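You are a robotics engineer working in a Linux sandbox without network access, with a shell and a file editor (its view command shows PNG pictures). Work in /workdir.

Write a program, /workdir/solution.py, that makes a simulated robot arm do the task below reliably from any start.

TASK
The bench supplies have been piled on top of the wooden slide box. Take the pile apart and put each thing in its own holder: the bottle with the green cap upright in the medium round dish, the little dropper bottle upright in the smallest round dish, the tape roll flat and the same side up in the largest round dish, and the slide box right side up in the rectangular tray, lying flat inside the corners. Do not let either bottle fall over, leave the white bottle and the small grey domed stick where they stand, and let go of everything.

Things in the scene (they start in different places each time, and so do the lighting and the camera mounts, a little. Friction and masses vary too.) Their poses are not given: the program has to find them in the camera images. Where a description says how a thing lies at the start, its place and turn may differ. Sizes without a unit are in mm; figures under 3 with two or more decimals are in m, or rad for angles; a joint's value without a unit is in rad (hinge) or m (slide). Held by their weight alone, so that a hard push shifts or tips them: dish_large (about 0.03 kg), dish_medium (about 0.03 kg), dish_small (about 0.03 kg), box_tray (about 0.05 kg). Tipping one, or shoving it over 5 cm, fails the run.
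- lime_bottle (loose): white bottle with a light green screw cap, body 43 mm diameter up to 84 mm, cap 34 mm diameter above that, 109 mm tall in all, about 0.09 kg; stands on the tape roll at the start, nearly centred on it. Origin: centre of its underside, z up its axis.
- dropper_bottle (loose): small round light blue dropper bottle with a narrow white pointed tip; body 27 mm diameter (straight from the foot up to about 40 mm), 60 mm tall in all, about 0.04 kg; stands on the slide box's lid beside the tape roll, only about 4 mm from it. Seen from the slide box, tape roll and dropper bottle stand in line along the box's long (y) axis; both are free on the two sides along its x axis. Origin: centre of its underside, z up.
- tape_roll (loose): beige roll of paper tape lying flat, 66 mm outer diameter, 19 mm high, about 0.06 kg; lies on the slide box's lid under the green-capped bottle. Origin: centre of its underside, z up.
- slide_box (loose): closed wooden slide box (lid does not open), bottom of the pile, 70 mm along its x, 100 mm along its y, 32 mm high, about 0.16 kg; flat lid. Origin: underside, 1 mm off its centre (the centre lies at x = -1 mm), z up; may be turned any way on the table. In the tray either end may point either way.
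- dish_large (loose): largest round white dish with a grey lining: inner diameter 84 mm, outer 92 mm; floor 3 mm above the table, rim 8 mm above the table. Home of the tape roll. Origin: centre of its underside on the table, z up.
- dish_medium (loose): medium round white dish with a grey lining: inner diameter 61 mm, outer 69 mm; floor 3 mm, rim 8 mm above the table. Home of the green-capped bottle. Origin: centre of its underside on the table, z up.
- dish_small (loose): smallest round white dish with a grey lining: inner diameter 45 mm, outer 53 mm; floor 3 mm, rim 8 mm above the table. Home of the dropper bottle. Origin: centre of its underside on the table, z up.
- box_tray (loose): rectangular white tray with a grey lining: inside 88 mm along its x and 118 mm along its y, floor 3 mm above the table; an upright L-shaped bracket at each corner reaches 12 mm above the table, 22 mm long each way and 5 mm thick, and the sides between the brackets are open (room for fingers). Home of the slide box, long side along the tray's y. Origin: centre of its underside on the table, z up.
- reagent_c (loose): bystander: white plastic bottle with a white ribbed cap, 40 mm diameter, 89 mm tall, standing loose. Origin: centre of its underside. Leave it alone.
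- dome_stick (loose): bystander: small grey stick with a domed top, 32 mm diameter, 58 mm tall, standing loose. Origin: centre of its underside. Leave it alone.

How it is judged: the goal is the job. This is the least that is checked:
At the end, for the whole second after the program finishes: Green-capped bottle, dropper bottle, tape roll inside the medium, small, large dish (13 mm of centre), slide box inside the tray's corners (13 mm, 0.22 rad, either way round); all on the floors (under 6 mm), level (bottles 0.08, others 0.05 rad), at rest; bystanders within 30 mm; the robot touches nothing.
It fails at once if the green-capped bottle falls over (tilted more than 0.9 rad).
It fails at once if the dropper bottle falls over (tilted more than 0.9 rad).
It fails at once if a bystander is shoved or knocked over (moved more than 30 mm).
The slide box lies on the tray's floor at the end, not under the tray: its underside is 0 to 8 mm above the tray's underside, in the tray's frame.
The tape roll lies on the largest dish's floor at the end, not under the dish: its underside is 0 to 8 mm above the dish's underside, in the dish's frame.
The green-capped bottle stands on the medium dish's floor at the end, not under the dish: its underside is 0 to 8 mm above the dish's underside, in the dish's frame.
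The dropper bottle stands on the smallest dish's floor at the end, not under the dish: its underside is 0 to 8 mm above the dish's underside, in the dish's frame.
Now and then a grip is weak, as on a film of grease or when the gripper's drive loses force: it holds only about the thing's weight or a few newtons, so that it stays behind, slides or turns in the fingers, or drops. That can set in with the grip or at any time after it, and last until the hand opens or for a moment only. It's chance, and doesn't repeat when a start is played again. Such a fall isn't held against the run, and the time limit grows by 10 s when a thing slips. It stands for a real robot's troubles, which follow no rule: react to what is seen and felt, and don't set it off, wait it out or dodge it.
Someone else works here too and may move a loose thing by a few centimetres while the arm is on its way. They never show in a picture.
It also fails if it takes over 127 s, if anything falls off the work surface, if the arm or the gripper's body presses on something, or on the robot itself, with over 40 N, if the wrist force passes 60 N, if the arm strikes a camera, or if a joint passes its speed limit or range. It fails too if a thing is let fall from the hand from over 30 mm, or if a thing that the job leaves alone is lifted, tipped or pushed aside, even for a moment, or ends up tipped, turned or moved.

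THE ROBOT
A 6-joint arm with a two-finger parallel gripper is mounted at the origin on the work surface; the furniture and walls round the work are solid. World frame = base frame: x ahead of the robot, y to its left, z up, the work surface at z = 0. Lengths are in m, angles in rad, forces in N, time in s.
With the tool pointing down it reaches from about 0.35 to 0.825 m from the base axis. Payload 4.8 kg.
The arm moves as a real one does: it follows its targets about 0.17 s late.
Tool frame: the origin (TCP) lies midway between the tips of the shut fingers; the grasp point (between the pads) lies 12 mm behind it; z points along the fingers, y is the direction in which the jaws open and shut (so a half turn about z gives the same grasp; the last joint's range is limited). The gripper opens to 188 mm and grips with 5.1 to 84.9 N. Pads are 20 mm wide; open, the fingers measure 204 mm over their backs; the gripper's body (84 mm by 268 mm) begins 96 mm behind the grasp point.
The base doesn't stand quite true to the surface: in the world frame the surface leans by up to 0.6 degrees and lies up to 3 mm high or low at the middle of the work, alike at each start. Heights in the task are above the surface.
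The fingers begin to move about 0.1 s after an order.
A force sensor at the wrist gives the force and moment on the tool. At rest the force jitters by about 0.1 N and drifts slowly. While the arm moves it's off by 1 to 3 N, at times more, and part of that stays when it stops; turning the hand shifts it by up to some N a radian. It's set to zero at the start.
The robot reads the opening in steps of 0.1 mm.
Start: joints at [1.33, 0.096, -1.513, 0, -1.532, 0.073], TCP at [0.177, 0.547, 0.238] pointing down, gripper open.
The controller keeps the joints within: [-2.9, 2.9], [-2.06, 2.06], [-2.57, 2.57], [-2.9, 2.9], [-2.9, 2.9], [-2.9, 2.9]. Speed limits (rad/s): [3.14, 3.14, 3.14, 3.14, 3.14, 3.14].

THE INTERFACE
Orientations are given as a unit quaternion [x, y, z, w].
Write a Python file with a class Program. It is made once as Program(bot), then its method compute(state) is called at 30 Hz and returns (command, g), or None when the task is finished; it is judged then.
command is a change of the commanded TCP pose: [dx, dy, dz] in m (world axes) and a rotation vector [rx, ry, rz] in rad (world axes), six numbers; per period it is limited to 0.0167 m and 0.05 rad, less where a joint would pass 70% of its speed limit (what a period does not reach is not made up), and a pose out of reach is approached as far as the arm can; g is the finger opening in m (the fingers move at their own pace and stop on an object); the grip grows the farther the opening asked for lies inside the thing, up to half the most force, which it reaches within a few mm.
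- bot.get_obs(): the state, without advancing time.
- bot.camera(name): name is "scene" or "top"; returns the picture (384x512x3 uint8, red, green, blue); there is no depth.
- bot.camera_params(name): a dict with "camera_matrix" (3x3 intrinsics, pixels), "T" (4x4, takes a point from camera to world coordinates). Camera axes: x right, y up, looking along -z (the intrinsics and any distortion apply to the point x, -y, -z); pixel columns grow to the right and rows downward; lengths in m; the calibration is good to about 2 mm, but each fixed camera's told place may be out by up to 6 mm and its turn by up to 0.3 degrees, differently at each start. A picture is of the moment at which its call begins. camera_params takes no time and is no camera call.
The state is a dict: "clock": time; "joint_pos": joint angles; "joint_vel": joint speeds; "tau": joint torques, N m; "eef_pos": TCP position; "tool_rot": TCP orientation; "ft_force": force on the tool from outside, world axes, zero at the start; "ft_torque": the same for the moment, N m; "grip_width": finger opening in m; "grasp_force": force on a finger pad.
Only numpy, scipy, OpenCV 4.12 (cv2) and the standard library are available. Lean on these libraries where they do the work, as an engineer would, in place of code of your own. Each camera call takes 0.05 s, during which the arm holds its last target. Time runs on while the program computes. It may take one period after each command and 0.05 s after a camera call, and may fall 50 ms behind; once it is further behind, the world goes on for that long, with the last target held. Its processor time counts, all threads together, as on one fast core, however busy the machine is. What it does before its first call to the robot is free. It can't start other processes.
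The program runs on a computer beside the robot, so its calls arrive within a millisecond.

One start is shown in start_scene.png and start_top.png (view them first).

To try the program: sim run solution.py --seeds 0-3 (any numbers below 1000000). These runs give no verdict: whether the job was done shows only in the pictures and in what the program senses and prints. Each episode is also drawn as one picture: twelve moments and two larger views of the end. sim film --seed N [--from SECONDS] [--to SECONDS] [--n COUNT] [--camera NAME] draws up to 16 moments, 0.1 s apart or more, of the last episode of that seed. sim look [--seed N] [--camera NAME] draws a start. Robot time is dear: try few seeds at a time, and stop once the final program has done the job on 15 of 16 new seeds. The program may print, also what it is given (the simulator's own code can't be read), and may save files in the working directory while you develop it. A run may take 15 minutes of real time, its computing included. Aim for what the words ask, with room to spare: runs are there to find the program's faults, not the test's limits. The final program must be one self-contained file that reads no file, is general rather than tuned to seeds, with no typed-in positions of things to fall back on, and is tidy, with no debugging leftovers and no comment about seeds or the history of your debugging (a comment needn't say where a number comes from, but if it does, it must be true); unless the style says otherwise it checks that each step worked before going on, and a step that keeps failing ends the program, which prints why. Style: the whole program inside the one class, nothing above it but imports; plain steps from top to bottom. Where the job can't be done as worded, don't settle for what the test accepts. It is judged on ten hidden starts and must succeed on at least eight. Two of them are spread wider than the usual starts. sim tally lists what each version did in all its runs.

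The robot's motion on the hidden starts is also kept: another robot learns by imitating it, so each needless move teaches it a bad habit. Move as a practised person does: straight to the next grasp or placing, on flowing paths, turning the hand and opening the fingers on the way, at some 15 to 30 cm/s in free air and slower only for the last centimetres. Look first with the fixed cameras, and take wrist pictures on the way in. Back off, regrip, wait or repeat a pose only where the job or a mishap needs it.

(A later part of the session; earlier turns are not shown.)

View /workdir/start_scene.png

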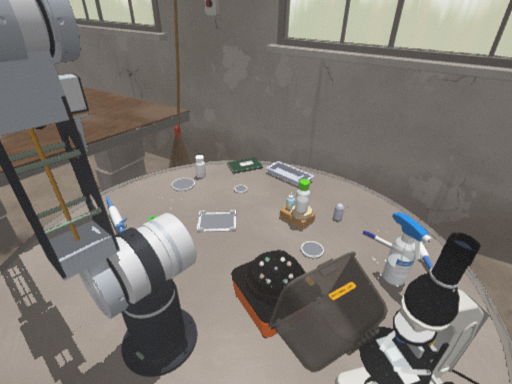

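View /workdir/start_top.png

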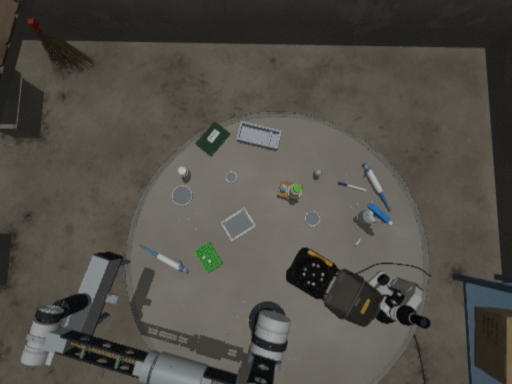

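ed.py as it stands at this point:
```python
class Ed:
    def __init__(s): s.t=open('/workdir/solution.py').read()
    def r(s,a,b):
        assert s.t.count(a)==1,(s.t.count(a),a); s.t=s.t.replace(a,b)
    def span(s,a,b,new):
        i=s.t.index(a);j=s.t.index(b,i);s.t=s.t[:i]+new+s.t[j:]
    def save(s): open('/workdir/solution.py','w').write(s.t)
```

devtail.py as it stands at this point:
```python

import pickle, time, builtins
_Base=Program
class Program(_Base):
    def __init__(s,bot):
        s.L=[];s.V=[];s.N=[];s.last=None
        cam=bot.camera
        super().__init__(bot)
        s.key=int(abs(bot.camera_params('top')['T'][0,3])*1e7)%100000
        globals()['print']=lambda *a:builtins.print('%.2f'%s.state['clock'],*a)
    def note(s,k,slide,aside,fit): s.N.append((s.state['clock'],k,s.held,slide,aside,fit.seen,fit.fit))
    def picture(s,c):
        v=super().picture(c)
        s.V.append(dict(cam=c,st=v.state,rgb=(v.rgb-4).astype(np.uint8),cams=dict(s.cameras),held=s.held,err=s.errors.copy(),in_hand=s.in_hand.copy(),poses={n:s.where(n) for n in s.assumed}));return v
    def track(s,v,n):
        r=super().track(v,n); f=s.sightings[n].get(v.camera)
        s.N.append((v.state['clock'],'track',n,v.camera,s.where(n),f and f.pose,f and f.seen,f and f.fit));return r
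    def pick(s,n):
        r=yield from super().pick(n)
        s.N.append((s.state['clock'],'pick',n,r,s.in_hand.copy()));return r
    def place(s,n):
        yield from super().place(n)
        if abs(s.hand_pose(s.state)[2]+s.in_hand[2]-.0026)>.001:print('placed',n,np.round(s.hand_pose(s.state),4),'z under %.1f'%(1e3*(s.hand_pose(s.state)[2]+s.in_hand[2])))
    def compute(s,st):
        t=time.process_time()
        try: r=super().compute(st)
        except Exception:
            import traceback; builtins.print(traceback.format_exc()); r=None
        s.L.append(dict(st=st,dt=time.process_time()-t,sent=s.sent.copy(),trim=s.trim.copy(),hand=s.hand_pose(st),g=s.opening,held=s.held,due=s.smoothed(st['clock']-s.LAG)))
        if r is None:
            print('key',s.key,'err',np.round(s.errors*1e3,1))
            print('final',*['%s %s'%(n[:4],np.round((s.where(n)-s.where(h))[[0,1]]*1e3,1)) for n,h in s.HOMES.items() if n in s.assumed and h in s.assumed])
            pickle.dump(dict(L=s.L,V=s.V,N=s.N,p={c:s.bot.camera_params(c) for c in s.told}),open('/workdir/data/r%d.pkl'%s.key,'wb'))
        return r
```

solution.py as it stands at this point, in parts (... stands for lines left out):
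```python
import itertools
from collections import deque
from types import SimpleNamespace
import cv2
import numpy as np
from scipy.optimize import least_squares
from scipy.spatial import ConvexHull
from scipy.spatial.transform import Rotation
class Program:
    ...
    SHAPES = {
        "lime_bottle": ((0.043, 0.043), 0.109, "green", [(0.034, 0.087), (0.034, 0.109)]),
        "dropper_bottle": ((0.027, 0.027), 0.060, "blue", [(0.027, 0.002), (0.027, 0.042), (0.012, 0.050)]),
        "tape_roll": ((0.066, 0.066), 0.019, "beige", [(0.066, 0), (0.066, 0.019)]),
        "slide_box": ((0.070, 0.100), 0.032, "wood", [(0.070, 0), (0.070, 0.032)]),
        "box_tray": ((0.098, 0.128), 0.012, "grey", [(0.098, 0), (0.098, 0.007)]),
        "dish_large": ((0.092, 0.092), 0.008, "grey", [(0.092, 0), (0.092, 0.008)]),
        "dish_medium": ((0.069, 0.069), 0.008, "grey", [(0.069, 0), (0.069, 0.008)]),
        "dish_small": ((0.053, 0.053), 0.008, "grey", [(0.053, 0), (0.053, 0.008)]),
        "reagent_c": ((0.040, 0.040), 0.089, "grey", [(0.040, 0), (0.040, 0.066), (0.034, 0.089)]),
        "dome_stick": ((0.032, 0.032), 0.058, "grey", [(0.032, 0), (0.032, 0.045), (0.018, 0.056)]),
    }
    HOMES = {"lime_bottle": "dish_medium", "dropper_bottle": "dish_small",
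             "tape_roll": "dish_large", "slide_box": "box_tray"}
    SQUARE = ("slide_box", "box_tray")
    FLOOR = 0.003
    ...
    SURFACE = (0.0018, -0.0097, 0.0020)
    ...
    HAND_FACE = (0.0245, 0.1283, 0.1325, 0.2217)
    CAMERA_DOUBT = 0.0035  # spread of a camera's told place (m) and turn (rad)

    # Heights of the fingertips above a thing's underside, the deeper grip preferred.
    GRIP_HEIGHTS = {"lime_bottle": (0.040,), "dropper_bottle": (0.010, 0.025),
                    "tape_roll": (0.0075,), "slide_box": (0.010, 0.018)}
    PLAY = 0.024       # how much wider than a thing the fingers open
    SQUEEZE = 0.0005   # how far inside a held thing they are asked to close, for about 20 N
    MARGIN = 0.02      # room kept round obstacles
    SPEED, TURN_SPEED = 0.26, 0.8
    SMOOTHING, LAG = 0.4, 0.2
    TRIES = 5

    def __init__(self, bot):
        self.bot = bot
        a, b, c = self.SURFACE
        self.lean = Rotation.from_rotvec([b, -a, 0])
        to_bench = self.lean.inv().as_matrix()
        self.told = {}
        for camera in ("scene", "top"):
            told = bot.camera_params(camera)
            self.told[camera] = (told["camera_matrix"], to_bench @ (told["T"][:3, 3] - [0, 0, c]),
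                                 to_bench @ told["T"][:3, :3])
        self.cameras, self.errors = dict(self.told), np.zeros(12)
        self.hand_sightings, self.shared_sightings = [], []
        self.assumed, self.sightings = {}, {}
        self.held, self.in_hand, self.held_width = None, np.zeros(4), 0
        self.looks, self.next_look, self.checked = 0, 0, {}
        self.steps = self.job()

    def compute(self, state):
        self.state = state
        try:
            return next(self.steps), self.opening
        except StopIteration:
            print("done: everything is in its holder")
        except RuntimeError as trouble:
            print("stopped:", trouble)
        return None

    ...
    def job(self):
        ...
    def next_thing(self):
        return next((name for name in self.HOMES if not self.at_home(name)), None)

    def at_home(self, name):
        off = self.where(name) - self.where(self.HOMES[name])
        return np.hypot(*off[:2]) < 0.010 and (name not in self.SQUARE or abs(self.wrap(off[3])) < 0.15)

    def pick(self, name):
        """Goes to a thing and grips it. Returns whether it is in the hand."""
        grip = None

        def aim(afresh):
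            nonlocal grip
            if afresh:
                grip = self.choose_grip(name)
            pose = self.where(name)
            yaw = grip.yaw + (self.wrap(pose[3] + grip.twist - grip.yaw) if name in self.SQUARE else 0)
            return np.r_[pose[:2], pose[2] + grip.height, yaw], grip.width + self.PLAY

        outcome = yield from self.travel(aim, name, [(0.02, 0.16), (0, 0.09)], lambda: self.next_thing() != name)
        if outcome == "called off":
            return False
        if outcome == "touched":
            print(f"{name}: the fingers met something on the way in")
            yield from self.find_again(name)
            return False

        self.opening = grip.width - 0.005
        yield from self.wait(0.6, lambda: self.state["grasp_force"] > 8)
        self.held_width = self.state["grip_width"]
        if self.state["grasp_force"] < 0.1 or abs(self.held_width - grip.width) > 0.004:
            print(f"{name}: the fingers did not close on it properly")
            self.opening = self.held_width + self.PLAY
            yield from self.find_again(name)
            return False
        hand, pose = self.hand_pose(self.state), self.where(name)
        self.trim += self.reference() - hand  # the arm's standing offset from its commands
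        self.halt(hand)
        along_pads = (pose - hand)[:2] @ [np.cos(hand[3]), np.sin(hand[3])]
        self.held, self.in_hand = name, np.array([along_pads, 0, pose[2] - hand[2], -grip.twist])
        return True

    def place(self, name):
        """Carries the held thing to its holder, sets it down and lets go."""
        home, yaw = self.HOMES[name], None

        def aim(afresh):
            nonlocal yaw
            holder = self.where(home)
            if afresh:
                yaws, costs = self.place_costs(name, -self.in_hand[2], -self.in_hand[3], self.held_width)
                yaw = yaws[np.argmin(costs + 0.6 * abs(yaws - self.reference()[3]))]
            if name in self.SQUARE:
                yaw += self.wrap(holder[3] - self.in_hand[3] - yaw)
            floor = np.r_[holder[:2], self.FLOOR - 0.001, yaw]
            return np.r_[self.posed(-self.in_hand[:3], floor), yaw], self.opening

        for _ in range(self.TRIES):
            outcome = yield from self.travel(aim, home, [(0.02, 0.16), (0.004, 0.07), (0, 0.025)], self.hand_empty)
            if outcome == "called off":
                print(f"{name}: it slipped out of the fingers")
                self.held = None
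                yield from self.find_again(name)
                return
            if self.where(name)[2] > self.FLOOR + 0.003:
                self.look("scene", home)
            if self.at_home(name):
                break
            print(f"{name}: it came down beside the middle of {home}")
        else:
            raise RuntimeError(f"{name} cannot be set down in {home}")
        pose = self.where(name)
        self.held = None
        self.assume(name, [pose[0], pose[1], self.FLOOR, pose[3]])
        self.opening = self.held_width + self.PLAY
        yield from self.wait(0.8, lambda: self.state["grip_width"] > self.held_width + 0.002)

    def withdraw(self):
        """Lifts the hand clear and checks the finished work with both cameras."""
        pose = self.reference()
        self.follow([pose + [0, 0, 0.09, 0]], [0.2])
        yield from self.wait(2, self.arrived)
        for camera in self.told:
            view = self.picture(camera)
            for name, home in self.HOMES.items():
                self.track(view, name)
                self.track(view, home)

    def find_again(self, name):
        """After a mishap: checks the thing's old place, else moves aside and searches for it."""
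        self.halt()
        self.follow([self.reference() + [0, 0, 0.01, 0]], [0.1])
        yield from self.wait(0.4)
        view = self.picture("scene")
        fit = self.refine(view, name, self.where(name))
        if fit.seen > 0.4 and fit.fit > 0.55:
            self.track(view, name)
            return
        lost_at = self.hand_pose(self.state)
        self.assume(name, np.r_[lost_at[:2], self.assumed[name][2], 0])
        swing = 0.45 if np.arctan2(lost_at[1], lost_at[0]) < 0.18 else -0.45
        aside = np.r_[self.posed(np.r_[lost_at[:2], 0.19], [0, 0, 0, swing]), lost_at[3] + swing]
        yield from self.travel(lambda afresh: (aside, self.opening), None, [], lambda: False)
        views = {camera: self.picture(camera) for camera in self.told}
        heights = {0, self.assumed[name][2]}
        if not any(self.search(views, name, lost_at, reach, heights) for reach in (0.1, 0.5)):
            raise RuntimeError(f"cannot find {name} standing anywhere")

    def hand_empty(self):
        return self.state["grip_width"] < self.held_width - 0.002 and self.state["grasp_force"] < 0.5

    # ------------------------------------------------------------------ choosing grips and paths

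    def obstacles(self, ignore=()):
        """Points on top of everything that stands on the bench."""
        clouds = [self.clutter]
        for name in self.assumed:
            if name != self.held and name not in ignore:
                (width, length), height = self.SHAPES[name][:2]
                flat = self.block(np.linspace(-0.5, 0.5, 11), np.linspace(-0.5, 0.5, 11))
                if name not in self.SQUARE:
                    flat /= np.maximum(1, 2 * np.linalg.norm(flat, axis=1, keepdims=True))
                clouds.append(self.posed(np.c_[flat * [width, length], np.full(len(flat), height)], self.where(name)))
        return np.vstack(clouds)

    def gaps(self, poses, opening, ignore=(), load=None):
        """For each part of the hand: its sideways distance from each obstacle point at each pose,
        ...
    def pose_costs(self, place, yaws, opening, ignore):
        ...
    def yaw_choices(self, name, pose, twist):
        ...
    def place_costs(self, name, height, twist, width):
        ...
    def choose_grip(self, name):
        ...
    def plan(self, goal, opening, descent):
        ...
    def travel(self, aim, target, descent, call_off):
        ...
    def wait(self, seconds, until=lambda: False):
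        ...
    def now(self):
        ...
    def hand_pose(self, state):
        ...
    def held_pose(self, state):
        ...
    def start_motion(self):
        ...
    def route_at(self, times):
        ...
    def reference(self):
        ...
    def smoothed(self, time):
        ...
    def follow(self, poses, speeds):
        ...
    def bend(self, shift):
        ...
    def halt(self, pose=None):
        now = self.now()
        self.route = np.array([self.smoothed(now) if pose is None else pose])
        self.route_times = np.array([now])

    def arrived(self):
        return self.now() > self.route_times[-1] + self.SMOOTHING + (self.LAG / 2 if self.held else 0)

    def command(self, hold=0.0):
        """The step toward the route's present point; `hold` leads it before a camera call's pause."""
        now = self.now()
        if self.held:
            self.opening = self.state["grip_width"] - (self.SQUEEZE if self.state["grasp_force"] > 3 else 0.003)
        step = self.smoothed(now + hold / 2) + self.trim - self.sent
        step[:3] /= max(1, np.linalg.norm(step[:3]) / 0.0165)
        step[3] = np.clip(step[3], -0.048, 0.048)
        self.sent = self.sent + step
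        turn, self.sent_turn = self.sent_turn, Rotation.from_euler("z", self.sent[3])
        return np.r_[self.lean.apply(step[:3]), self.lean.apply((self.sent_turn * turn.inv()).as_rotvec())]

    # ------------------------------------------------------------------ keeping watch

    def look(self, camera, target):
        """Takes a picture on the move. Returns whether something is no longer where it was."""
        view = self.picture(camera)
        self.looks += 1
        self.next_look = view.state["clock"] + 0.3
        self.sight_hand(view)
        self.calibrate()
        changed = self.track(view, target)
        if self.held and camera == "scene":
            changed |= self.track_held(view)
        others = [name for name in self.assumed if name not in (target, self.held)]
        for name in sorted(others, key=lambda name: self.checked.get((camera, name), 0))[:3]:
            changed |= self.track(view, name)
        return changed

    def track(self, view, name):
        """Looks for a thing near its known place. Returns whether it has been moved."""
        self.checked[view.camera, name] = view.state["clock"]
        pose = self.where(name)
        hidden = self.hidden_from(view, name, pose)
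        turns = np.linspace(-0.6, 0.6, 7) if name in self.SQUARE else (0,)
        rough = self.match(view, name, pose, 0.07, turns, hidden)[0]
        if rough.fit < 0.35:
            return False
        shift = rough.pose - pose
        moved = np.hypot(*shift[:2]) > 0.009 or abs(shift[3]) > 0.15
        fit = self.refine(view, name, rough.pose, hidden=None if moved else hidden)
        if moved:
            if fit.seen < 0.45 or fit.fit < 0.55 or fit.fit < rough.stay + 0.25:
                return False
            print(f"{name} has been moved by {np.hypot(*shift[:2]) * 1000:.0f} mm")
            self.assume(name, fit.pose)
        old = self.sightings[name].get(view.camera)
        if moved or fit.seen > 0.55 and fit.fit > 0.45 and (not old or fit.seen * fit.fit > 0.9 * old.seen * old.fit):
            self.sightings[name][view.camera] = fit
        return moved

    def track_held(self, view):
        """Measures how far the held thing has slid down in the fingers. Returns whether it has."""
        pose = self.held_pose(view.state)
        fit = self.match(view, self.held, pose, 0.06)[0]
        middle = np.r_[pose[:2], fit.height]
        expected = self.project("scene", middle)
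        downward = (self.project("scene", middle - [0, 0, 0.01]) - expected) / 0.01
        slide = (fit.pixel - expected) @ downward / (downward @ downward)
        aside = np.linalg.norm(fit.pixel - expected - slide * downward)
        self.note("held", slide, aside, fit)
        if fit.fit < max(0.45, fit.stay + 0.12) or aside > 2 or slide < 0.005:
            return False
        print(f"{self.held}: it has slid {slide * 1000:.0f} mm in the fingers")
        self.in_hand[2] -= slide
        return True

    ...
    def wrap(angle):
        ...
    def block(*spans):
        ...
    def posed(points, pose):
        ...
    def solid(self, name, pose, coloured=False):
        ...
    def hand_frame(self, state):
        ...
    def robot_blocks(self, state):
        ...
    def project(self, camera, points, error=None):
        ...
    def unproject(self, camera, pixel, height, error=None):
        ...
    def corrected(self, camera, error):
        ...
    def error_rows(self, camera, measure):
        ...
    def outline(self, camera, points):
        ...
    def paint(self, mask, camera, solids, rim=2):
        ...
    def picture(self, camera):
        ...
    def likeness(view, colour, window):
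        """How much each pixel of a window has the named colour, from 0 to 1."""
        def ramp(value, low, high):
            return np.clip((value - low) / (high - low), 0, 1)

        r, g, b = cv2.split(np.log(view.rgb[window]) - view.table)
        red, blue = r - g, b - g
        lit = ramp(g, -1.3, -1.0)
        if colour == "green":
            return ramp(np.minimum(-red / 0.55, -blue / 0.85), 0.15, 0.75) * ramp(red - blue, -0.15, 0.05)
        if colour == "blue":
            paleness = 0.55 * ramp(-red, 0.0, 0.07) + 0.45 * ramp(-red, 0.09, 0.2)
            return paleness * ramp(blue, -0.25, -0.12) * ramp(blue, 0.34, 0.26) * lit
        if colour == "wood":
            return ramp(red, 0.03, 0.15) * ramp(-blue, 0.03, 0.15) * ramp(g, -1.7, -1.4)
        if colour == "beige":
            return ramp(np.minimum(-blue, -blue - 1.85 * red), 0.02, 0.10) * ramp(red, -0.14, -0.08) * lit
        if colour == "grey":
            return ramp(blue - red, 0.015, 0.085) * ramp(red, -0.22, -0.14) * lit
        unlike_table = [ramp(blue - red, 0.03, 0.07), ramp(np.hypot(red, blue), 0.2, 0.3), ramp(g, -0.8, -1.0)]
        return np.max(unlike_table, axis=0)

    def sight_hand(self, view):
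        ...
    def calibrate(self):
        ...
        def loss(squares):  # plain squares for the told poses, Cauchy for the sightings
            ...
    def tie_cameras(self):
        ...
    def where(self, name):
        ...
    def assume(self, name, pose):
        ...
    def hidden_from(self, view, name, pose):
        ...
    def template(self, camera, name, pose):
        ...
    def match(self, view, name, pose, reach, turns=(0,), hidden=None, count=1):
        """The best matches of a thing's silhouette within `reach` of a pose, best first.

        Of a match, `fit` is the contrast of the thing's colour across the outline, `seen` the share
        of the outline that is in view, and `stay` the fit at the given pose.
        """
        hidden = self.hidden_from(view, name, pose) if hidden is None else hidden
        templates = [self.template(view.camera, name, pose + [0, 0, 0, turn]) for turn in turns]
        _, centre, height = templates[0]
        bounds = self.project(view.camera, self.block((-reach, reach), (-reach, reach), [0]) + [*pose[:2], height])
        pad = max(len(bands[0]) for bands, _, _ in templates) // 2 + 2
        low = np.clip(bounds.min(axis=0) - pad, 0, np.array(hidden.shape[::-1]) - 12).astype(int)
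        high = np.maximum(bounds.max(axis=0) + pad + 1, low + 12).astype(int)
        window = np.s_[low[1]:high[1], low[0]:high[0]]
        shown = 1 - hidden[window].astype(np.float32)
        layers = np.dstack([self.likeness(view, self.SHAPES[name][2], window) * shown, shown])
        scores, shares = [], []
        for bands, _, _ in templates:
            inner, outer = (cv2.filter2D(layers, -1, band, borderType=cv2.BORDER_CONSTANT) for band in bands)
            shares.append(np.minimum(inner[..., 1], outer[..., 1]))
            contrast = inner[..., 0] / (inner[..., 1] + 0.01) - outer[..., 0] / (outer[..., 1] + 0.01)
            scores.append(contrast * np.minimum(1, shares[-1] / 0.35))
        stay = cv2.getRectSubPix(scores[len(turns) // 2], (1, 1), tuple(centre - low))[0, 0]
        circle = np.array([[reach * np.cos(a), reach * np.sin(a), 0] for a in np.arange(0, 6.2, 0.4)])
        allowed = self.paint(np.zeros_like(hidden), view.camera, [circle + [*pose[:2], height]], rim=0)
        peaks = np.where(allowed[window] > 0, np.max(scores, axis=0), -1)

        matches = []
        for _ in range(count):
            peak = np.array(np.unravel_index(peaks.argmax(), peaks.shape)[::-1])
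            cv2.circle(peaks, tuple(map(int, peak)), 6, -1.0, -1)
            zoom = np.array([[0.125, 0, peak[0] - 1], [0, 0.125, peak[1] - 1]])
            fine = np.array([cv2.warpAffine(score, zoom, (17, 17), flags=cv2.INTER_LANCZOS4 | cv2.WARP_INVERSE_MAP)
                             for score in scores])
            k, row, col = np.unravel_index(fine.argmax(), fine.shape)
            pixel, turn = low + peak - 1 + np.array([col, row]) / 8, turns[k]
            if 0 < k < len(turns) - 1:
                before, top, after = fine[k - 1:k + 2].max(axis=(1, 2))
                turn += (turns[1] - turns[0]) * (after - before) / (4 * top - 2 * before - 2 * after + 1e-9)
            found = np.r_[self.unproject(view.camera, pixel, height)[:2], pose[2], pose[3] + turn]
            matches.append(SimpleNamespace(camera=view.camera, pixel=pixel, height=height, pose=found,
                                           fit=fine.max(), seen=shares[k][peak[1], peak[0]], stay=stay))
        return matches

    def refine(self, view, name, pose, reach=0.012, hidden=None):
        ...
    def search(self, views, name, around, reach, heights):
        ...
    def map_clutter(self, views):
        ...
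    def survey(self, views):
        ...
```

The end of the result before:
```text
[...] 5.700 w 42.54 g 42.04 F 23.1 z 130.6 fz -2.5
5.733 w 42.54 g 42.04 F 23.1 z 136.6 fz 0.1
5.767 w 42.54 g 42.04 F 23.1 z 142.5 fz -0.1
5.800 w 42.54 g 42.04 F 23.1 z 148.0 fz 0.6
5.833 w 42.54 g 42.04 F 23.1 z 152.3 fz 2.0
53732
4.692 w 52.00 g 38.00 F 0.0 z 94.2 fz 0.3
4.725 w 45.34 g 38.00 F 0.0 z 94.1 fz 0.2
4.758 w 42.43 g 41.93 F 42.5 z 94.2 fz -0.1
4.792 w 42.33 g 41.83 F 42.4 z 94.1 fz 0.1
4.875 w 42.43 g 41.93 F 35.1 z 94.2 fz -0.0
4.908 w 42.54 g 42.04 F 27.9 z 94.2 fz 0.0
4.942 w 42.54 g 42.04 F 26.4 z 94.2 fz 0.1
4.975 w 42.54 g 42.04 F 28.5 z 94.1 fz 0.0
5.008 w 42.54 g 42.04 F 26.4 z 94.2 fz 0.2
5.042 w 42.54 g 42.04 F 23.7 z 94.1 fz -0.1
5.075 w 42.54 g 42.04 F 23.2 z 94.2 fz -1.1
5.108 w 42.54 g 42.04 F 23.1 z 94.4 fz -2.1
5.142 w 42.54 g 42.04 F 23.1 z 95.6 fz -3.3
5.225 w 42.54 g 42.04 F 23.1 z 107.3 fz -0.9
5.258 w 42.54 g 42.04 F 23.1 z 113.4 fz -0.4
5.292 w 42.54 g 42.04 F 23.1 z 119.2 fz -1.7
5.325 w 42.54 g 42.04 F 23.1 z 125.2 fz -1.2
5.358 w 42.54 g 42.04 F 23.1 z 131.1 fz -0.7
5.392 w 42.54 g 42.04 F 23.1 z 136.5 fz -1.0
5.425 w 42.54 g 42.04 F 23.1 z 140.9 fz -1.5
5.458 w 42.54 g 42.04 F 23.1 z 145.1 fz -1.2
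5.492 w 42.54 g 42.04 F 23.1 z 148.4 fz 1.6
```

```bash
cd /workdir; python3 - <<'E'
from ed import Ed
e=Ed()
e.r("    SQUEEZE = 0.0005   # how far inside a held thing they are asked to close, for about 20 N\n","    SQUEEZE = 0.0003   # how far inside a firmly held thing they are asked to close, for about 20 N\n")
e.r("    TRIES = 5\n","""    # Ways down to a goal, as (height above the goal, speed down to that height).
    REACH_DOWN = ((0.02, 0.16), (0, 0.09))
    SET_DOWN = ((0.02, 0.16), (0.004, 0.07), (-0.001, 0.025))
    FEEL_DOWN = ((0.025, 0.12), (-0.004, 0.03))
    TRIES = 5
""")
e.r("self.held, self.in_hand, self.held_width = None, np.zeros(4), 0","self.held, self.in_hand, self.held_width, self.slipped = None, np.zeros(4), 0, False")
e.r("< 0.010 and (name","< 0.008 and (name")
e.span("    def pick(","    def withdraw(",'''    def pick(self, name):
        """Goes to a thing and grips it. Returns whether it is in the hand."""
        grip = None

        def aim(afresh):
            nonlocal grip
            if afresh:
                grip = self.choose_grip(name)
            pose = self.where(name)
            yaw = grip.yaw + (self.wrap(pose[3] + grip.twist - grip.yaw) if name in self.SQUARE else 0)
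            return np.r_[pose[:2], pose[2] + grip.height, yaw], grip.width + self.PLAY, self.REACH_DOWN

        outcome = yield from self.travel(aim, name, lambda: self.next_thing() != name)
        if outcome == "called off":
            return False
        if outcome == "touched":
            print(f"{name}: the hand met something on the way in")
            self.follow([self.reference() + [0, 0, 0.02, 0]], [0.15])
            yield from self.find_again(name)
            return False

        self.opening = grip.width - 0.005
        yield from self.wait(0.5, lambda: self.state["grasp_force"] > 35)
        self.held_width = self.state["grip_width"]
        if abs(self.held_width - grip.width) > 0.004:
            print(f"{name}: the fingers did not close on it properly")
            self.opening = self.held_width + self.PLAY
            yield from self.find_again(name)
            return False
        hand, pose = self.hand_pose(self.state), self.where(name)
        self.trim += self.reference() - hand  # the arm's standing offset from its commands
        self.halt(hand)
        along_pads = (pose - hand)[:2] @ [np.cos(hand[3]), np.sin(hand[3])]
        self.held, self.in_hand = name, np.array([along_pads, 0, pose[2] - hand[2], -grip.twist])
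        self.squeezed, self.slipped = self.held_width - self.SQUEEZE, False
        return True

    def place(self, name):
        """Carries the held thing to its holder, sets it down and lets go."""
        home, origin, yaw = self.HOMES[name], self.where(name), None

        def aim(afresh):
            nonlocal yaw
            holder = self.where(home)
            if afresh:
                yaws, costs = self.place_costs(name, -self.in_hand[2], -self.in_hand[3], self.held_width)
                yaw = yaws[np.argmin(costs + 0.6 * abs(yaws - self.reference()[3]))]
            if name in self.SQUARE:
                yaw += self.wrap(holder[3] - self.in_hand[3] - yaw)
            return self.setting_down(np.r_[holder[:2], self.FLOOR], yaw)

        def grip_failed():
            return self.hand_empty() or self.slipped and np.hypot(*(self.where(name) - origin)[:2]) < 0.008

        # The first lift is straight up and so high that a thing left behind is not dragged over.
        lift = self.SHAPES[name][1] + self.in_hand[2]
        for attempt in range(self.TRIES):
            outcome = yield from self.travel(aim, home, grip_failed, 0 if attempt else lift)
            if outcome == "called off":
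                yield from self.put_back(name, origin)
                return
            self.look("scene", home)
            if not self.at_home(name):
                print(f"{name}: it came down beside the middle of {home}")
            elif self.where(name)[2] < self.FLOOR + 0.003 or attempt and self.slipped:
                yield from self.let_go(self.FLOOR)
                return
            else:
                print(f"{name}: it touched early, feeling for the floor")
                self.slipped = True
        raise RuntimeError(f"{name} cannot be set down in {home}")

    def setting_down(self, place, yaw):
        """The goal, opening and way down that bring the held thing's underside to a place."""
        goal = np.r_[self.posed(-self.in_hand[:3], np.r_[place, yaw]), yaw]
        return goal, self.held_width, self.FEEL_DOWN if self.slipped else self.SET_DOWN

    def let_go(self, height):
        name, pose = self.held, self.where(self.held)
        self.held = None
        self.assume(name, [pose[0], pose[1], height, pose[3]])
        self.opening = self.held_width + self.PLAY
        yield from self.wait(1, lambda: self.state["grip_width"] > self.held_width + 0.002)
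        if self.state["grip_width"] < self.held_width + 0.002:
            raise RuntimeError(f"the fingers do not let go of {name}")

    def put_back(self, name, origin):
        """After a failing grip: lowers the thing to where it was, or finds it if it is gone."""
        self.halt()
        if not self.hand_empty():
            print(f"{name}: the grip is weak, setting it back down for a new one")
            yaw = origin[3] - self.in_hand[3]
            yield from self.travel(lambda afresh: self.setting_down(origin[:3], yaw), None, self.hand_empty)
        if not self.hand_empty():
            yield from self.let_go(origin[2])
            return
        print(f"{name}: it slipped out of the fingers")
        self.halt()
        self.held, self.opening = None, self.held_width + self.PLAY
        yield from self.find_again(name)

''')
e.span("    def find_again(","    # ------------------------------------------------------------------ choosing",'''    def find_again(self, name):
        """After a mishap: checks the thing's old place, else moves aside and searches for it."""
        yield from self.wait(0.4)
        view, old = self.picture("scene"), self.where(name)
        fit = self.refine(view, name, old)
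        if fit.fit > 0.5:
            self.assume(name, fit.pose)
            return
        hand = self.hand_pose(self.state)
        self.assume(name, np.r_[hand[:2], old[2:]])
        swing = 0.45 if np.arctan2(hand[1], hand[0]) < 0.18 else -0.45
        aside = np.r_[self.posed(np.r_[hand[:2], 0.19], [0, 0, 0, swing]), hand[3] + swing]
        yield from self.travel(lambda afresh: (aside, self.opening, ()), None, lambda: False)
        views = {camera: self.picture(camera) for camera in self.told}
        if not any(self.search(views, name, hand, reach, {0, old[2]}) for reach in (0.1, 0.5)):
            raise RuntimeError(f"cannot find {name} any more")
        self.search(views, name, self.where(name), 0.03, [self.support(name)])

    def support(self, name):
        """The height of what a thing stands on, judged from where the others are."""
        pose, heights = self.where(name), [0]
        for other in self.assumed:
            at, ((width, _), height) = self.where(other), self.SHAPES[other][:2]
            distance = np.hypot(*(pose - at)[:2])
            if other in self.HOMES.values() and distance < (width + self.SHAPES[name][0][0]) / 2:
                heights.append(self.FLOOR + 0.002)
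            elif other in ("slide_box", "tape_roll") and name not in (other, "slide_box") and distance < 0.7 * width:
                heights.append(at[2] + height if name != "dropper_bottle" or other == "slide_box" else 0)
        return max(heights)

    def hand_empty(self):
        return self.state["grip_width"] < self.held_width - 0.002 and self.state["grasp_force"] < 0.5

''')
e.span("    def plan(","    def wait(",'''    def plan(self, goal, opening, descent, lift=0):
        """Sets off on an arch to the goal that clears all obstacles and ends straight downward.

        Returns the fingertip height above which the fingers are free of what stands at the start.
        """
        start = self.reference()
        distance = np.hypot(*(goal - start)[:2])
        if distance < 0.006 and abs(goal[3] - start[3]) < 0.15:
            descent = [step for step in descent[:-1] if goal[2] + step[0] < start[2]] + [descent[-1]]
            self.follow([goal + [0, 0, height, 0] for height, _ in descent], [speed for _, speed in descent])
            return 0
        share = np.linspace(0, 1, int(max(distance / 0.012, abs(goal[3] - start[3]) / 0.08)) + 2)
        path = start + share[:, None] * (goal - start)
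        path[1:-1, :2] *= np.maximum(1, 0.37 / np.linalg.norm(path[1:-1, :2], axis=1, keepdims=True))
        gaps = self.gaps(path, max(opening, min(self.opening, 0.13)), load=self.held)
        need = np.max([np.where(beside < self.MARGIN, over, 0).max(axis=1, initial=0) for beside, over in gaps], axis=0)
        need += self.MARGIN
        ends = max(start[2] + lift, need[0]), max(goal[2] + (0.025 if descent else 0), need[-1])
        arch = np.interp(share, (0, 1), ends) + min(0.02, 0.1 * distance) * 4 * share * (1 - share)
        profile = np.c_[np.r_[share, 0, 1], np.r_[np.maximum(need, arch), -1, -1]]
        taut = np.sort(ConvexHull(profile).vertices)[:-2]
        path[:, 2] = np.interp(share, *profile[taut].T)
        self.follow(list(path) + [goal + [0, 0, height, 0] for height, _ in descent],
                    [0.18] + [self.SPEED] * (len(path) - 1) + [speed for _, speed in descent])
        return need[0] - self.MARGIN

    # ------------------------------------------------------------------ moving

    def travel(self, aim, target, call_off, lift=0):
        """Flies to what aim() gives, watching on the way. Ends "arrived", "touched" or "called off"."""
        start = self.reference()
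        goal, opening, descent = aim(True)
        free_height = self.plan(goal, opening, descent, lift)
        forces, next_look = deque(maxlen=14), self.now() + (0.45 if lift else 0.1)
        while not self.arrived():
            hand = self.hand_pose(self.state)
            distance, above = np.hypot(*(hand - goal)[:2]), hand[2] - goal[2]
            if hand[2] > free_height and not self.held:
                self.opening = opening
            if call_off():
                return "called off"

            forces.append(self.state["ft_force"][2])
            creeping = self.held and distance < 0.01 and above < (0.02 if self.slipped else 0.008)
            if len(forces) > 5 and forces[-1] - np.median(forces) > (2.5 if creeping else 8 if distance < 0.03 else 15):
                self.halt(hand)
                return "touched"

            if self.now() >= next_look and (distance > 0.03 or above > 0.02):
                lifting = lift and np.hypot(*(hand - start)[:2]) < 0.008
                yield self.command(hold=0.05)
                next_look = self.now() + (0.15 if lifting else 0.3)
                changed = self.look("top" if self.looks % 2 and distance > 0.1 and not lifting else "scene", target)
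                if distance < 0.06:
                    changed &= {target, self.held}
                update, opening, way_down = aim(bool(changed))
                if changed and distance < 0.06:
                    self.halt()
                if changed or way_down != descent:
                    free_height = self.plan(update, opening, way_down)
                else:
                    self.bend(update - goal)
                goal, descent = update, way_down
            yield self.command()
        return "arrived"

''')
e.span("        return self.now() > self.route_times[-1] + self.SM","    def command(","""        now = self.now() - (self.LAG / 2 if self.held else 0)
        return now > self.route_times[-1] and np.linalg.norm(self.smoothed(now) - self.route[-1]) < 0.0004

""")
e.span("        if self.held:\n            self.opening = self.state","        step = self.sm","""        if self.held:
            self.keep_grip()
""")
e.r("""    # ------------------------------------------------------------------ keeping watch
""","""    def keep_grip(self):
        \"\"\"Keeps up a moderate squeeze, notes a weak one, and lets the fingers close in if the thing is gone.\"\"\"
        force, least = self.state["grasp_force"], self.held_width - 0.003
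        self.squeezed = max(min(self.squeezed, self.state["grip_width"] - self.SQUEEZE), least)
        self.opening = self.squeezed if force > 1 else least
        self.slipped |= force < 8

    # ------------------------------------------------------------------ keeping watch
""")
e.span("    def look(","    def track(",'''    def look(self, camera, target):
        """Takes a picture on the move. Returns the things that are no longer where they were."""
        view = self.picture(camera)
        self.looks += 1
        self.sight_hand(view)
        self.calibrate()
        changed = {self.held} if self.held and camera == "scene" and self.track_held(view) else set()
        waiting = sorted((name for name in self.assumed if name != self.held),
                         key=lambda name: (name != target, self.checked.get((camera, name), 0)))
        return changed | {name for name in waiting[:4] if self.track(view, name)}

''')
e.r("self.looks, self.next_look, self.checked = 0, 0, {}","self.looks, self.checked = 0, {}")
e.r("self.match(view, self.held, pose, 0.06)[0]","self.match(view, self.held, pose, 0.08)[0]")
e.r("slide < 0.005:","slide < 0.006:")
e.r("        self.in_hand[2] -= slide\n","        self.in_hand[2] -= slide\n        self.slipped = True\n")
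e.r("""        shown = 1 - hidden[window].astype(np.float32)
""","""        shown = 1 - hidden[window].astype(np.float32)
        if self.SHAPES[name][2] == "grey":  # black equipment may stand in front
            shown *= view.rgb[window][..., 1] > 0.33 * np.exp(view.table[1])
""")
e.r("ramp(red, -0.22, -0.14) * lit","ramp(red, -0.22, -0.14)")
e.save()
E
python3 - <<'E'
s=open('/workdir/devtail.py').read()
s=s.replace("        s.L.append(","""        w=bool(s.held) and st['grasp_force']<8
        if w!=getattr(s,'weak',False): print('weak' if w else 'firm',s.held,'%.1f'%st['grasp_force'],np.round(s.hand_pose(st),3))
        s.weak=w
        s.L.append(""").replace("        try: r=super().compute(st)","        try: r=s.fault(st,super().compute(st))").replace("    def compute(","    def fault(s,st,r): return r\n    def compute(").replace("print('key',s.key,'err',np.round(s.errors*1e3,1))","print('key',s.key)")
open('/workdir/devtail.py','w').write(s)
E
cat > faulttail.py <<'E'
_Dev=Program
class Program(_Dev):
    """Emulates a failing grip by easing the fingers. PLAN: thing -> (rise, travel, seconds)."""
    def fault(s,st,r):
        plan=s.PLANS[s.key]
        if not hasattr(s,'done'): s.done=set();s.until=0;s.p0=None;s.was=None
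        h=s.hand_pose(st)
        if s.held!=s.was: s.p0=h;s.was=s.held;s.until=0
        if r and s.held:
            if s.held in plan and s.held not in s.done:
                rise,trav,dur=plan[s.held]
                if h[2]-s.p0[2]>=rise and np.hypot(*(h-s.p0)[:2])>=trav and (trav==0 or s.where(s.held)[2]<.034):
                    s.done.add(s.held);s.until=st['clock']+dur;print('FAULT',s.held,np.round(s.where(s.held),3))
            if st['clock']<s.until:
                gone=dur_gone=s.where(s.held) is not None and st['clock']>s.until-s.left(plan)
                return r[0],s.held_width+.0012
        return r
    def left(s,plan): return 0
    PLANS={89855:{'lime_bottle':(-1,0,.9),'dropper_bottle':(-1,0,.9),'tape_roll':(-1,0,.8),'slide_box':(-1,0,.8)},
           87613:{'lime_bottle':(.001,0,.1),'dropper_bottle':(.001,0,.1),'tape_roll':(.001,0,.2),'slide_box':(.001,0,.2)},
           50362:{'tape_roll':(-1,.09,.3),'slide_box':(-1,.3,.3),'dropper_bottle':(-1,.2,.3)}}
E
cat solution.py devtail.py faulttail.py > devf.py; sim run devf.py --seeds 0-2
```

```text
seed 0: ran (33.46 s, 0.76 s of it while the program computed)
  peaks (forces smoothed over 0.04 s; joint_speed as a share of its limit): {'wrist_N': 7.72, 'joint_speed': 0.34}
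  printed:
    4.63 FAULT lime_bottle [ 0.426 -0.101  0.051  1.311]
    4.77 weak lime_bottle 0.6 [ 0.426 -0.102  0.095  1.311]
    4.80 lime_bottle: the grip is weak, setting it back down for a new one
    5.40 firm None 0.0 [ 0.426 -0.102  0.093  1.31 ]
    5.53 placed lime_bottle [ 0.4259 -0.1013  0.0913  1.3102] z under 47.1
    6.50 weak lime_bottle 5.4 [ 0.424 -0.101  0.093  1.306]
    6.53 lime_bottle: the grip is weak, setting it back down for a new one
    6.67 lime_bottle: it has slid 29 mm in the fingers
    7.55 firm None 3.9 [ 0.428 -0.1    0.118  1.308]
    7.68 placed lime_bottle [ 0.4273 -0.1004  0.1159  1.3082] z under 48.1
    12.67 FAULT dropper_bottle [ 0.44  -0.146  0.032  0.916]
    12.80 weak dropper_bottle 3.7 [ 0.44  -0.146  0.058  0.916]
    12.83 dropper_bottle: the grip is weak, setting it back down for a new one
    13.43 firm None 0.0 [ 0.44  -0.146  0.055  0.916]
    13.57 placed dropper_bottle [ 0.4396 -0.1457  0.0536  0.9166] z under 28.0
    17.23 dropper_bottle: it touched early, feeling for the floor
    21.03 FAULT tape_roll [ 0.429 -0.098  0.032  0.521]
    21.17 weak tape_roll 7.1 [ 0.429 -0.098  0.044  0.521]
    21.20 tape_roll: the grip is weak, setting it back down for a new one
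    21.80 firm None 1.0 [ 0.43  -0.096  0.041  0.523]
    21.93 placed tape_roll [ 0.4298 -0.096   0.0391  0.5235] z under 26.5
    24.23 placed tape_roll [ 0.5654 -0.0507  0.0094  0.5233] z under 3.8
    25.93 FAULT slide_box [ 0.432 -0.114  0.     0.271]
    26.07 weak slide_box 0.0 [ 0.433 -0.114  0.011  0.271]
    26.10 slide_box: the grip is weak, setting it back down for a new one
    26.70 firm None 0.0 [ 0.433 -0.114  0.009  0.27 ]
    26.83 placed slide_box [ 0.4327 -0.1138  0.0073  0.2703] z under -4.1
    30.47 slide_box: it touched early, feeling for the floor
    31.93 done: everything is in its holder
    31.93 key 89855
    31.93 final lime [-1.3  1.3] drop [ 0.8 -0.1] tape [ 0.6 -0.7] slid [3.4 2.6]
seed 1: ran (36.48 s, 0.78 s of it while the program computed)
  peaks (forces smoothed over 0.04 s; joint_speed as a share of its limit): {'wrist_N': 6.17, 'joint_speed': 0.36}
  printed:
    4.87 FAULT lime_bottle [0.556 0.018 0.052 1.572]
    5.05 weak lime_bottle 0.0 [0.556 0.017 0.126 1.57 ]
    5.08 lime_bottle: the grip is weak, setting it back down for a new one
    5.22 lime_bottle: it has slid 48 mm in the fingers
    5.30 lime_bottle: it slipped out of the fingers
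    5.30 firm None 0.0 [0.558 0.031 0.153 1.536]
    5.70 placed lime_bottle [0.5568 0.0302 0.1556 1.5374] z under 63.5
    11.62 FAULT dropper_bottle [0.527 0.061 0.033 0.785]
    11.80 weak dropper_bottle 0.0 [0.524 0.056 0.083 0.79 ]
    11.98 dropper_bottle: it slipped out of the fingers
    11.98 firm None 0.0 [0.515 0.025 0.099 0.79 ]
    12.38 placed dropper_bottle [ 0.4916 -0.0222  0.0982  0.7855] z under 73.2
    20.07 FAULT tape_roll [0.547 0.018 0.036 0.257]
    20.22 weak tape_roll 1.1 [0.55  0.03  0.072 0.256]
    20.57 tape_roll: it slipped out of the fingers
    20.57 firm None 0.0 [0.54  0.092 0.129 0.257]
    20.97 placed tape_roll [0.5305 0.1407 0.1373 0.2634] z under 128.7
    29.00 FAULT slide_box [0.546 0.035 0.001 0.58 ]
    29.18 weak slide_box 0.0 [0.544 0.039 0.045 0.568]
    29.28 slide_box: it has slid 61 mm in the fingers
    29.40 slide_box: it slipped out of the fingers
    29.40 firm None 0.0 [0.547 0.051 0.098 0.54 ]
    29.80 placed slide_box [0.5477 0.0732 0.1345 0.4837] z under 63.8
    34.93 done: everything is in its holder
    34.93 key 87613
    34.93 final lime [0.3 0.9] drop [-0.3 -0.9] tape [-3.2  3.3] slid [1.5 1.4]
seed 2: ran (25.17 s, 0.76 s of it while the program computed)
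  peaks (forces smoothed over 0.04 s; joint_speed as a share of its limit): {'wrist_N': 16.16, 'joint_speed': 0.24}; upsets: ['dish_medium was moved 19 mm at 5.7 s']
  printed:
    5.75 dish_medium has been moved by 20 mm
    12.20 FAULT dropper_bottle [0.562 0.141 0.034 0.529]
    12.38 weak dropper_bottle 0.0 [0.562 0.126 0.044 0.529]
    12.65 firm None 42.5 [0.562 0.124 0.031 0.529]
    12.83 placed dropper_bottle [0.5633 0.1243 0.0299 0.5292] z under 4.4
    16.20 FAULT tape_roll [0.527 0.284 0.032 0.518]
    16.32 weak tape_roll 6.0 [0.527 0.274 0.028 0.518]
    16.65 firm None 42.6 [0.53  0.272 0.013 0.522]
    16.83 placed tape_roll [0.5306 0.2729 0.0122 0.5218] z under 4.5
    22.30 FAULT slide_box [ 0.429 -0.156  0.027  0.362]
    22.43 weak slide_box 0.0 [ 0.427 -0.162  0.025  0.353]
    22.70 firm None 0.0 [ 0.427 -0.165  0.013  0.352]
    23.65 done: everything is in its holder
    23.65 key 50362
    23.65 final lime [ 0.4 -3. ] drop [0.5 4.1] tape [-3.1 -1.3] slid [2.3 1.8]
seed 0 drawn, picture: /workdir/pics/film_50_0.png
seed 1 drawn, picture: /workdir/pics/film_50_1.png
seed 2 drawn, picture: /workdir/pics/film_50_2.png
3 run
```

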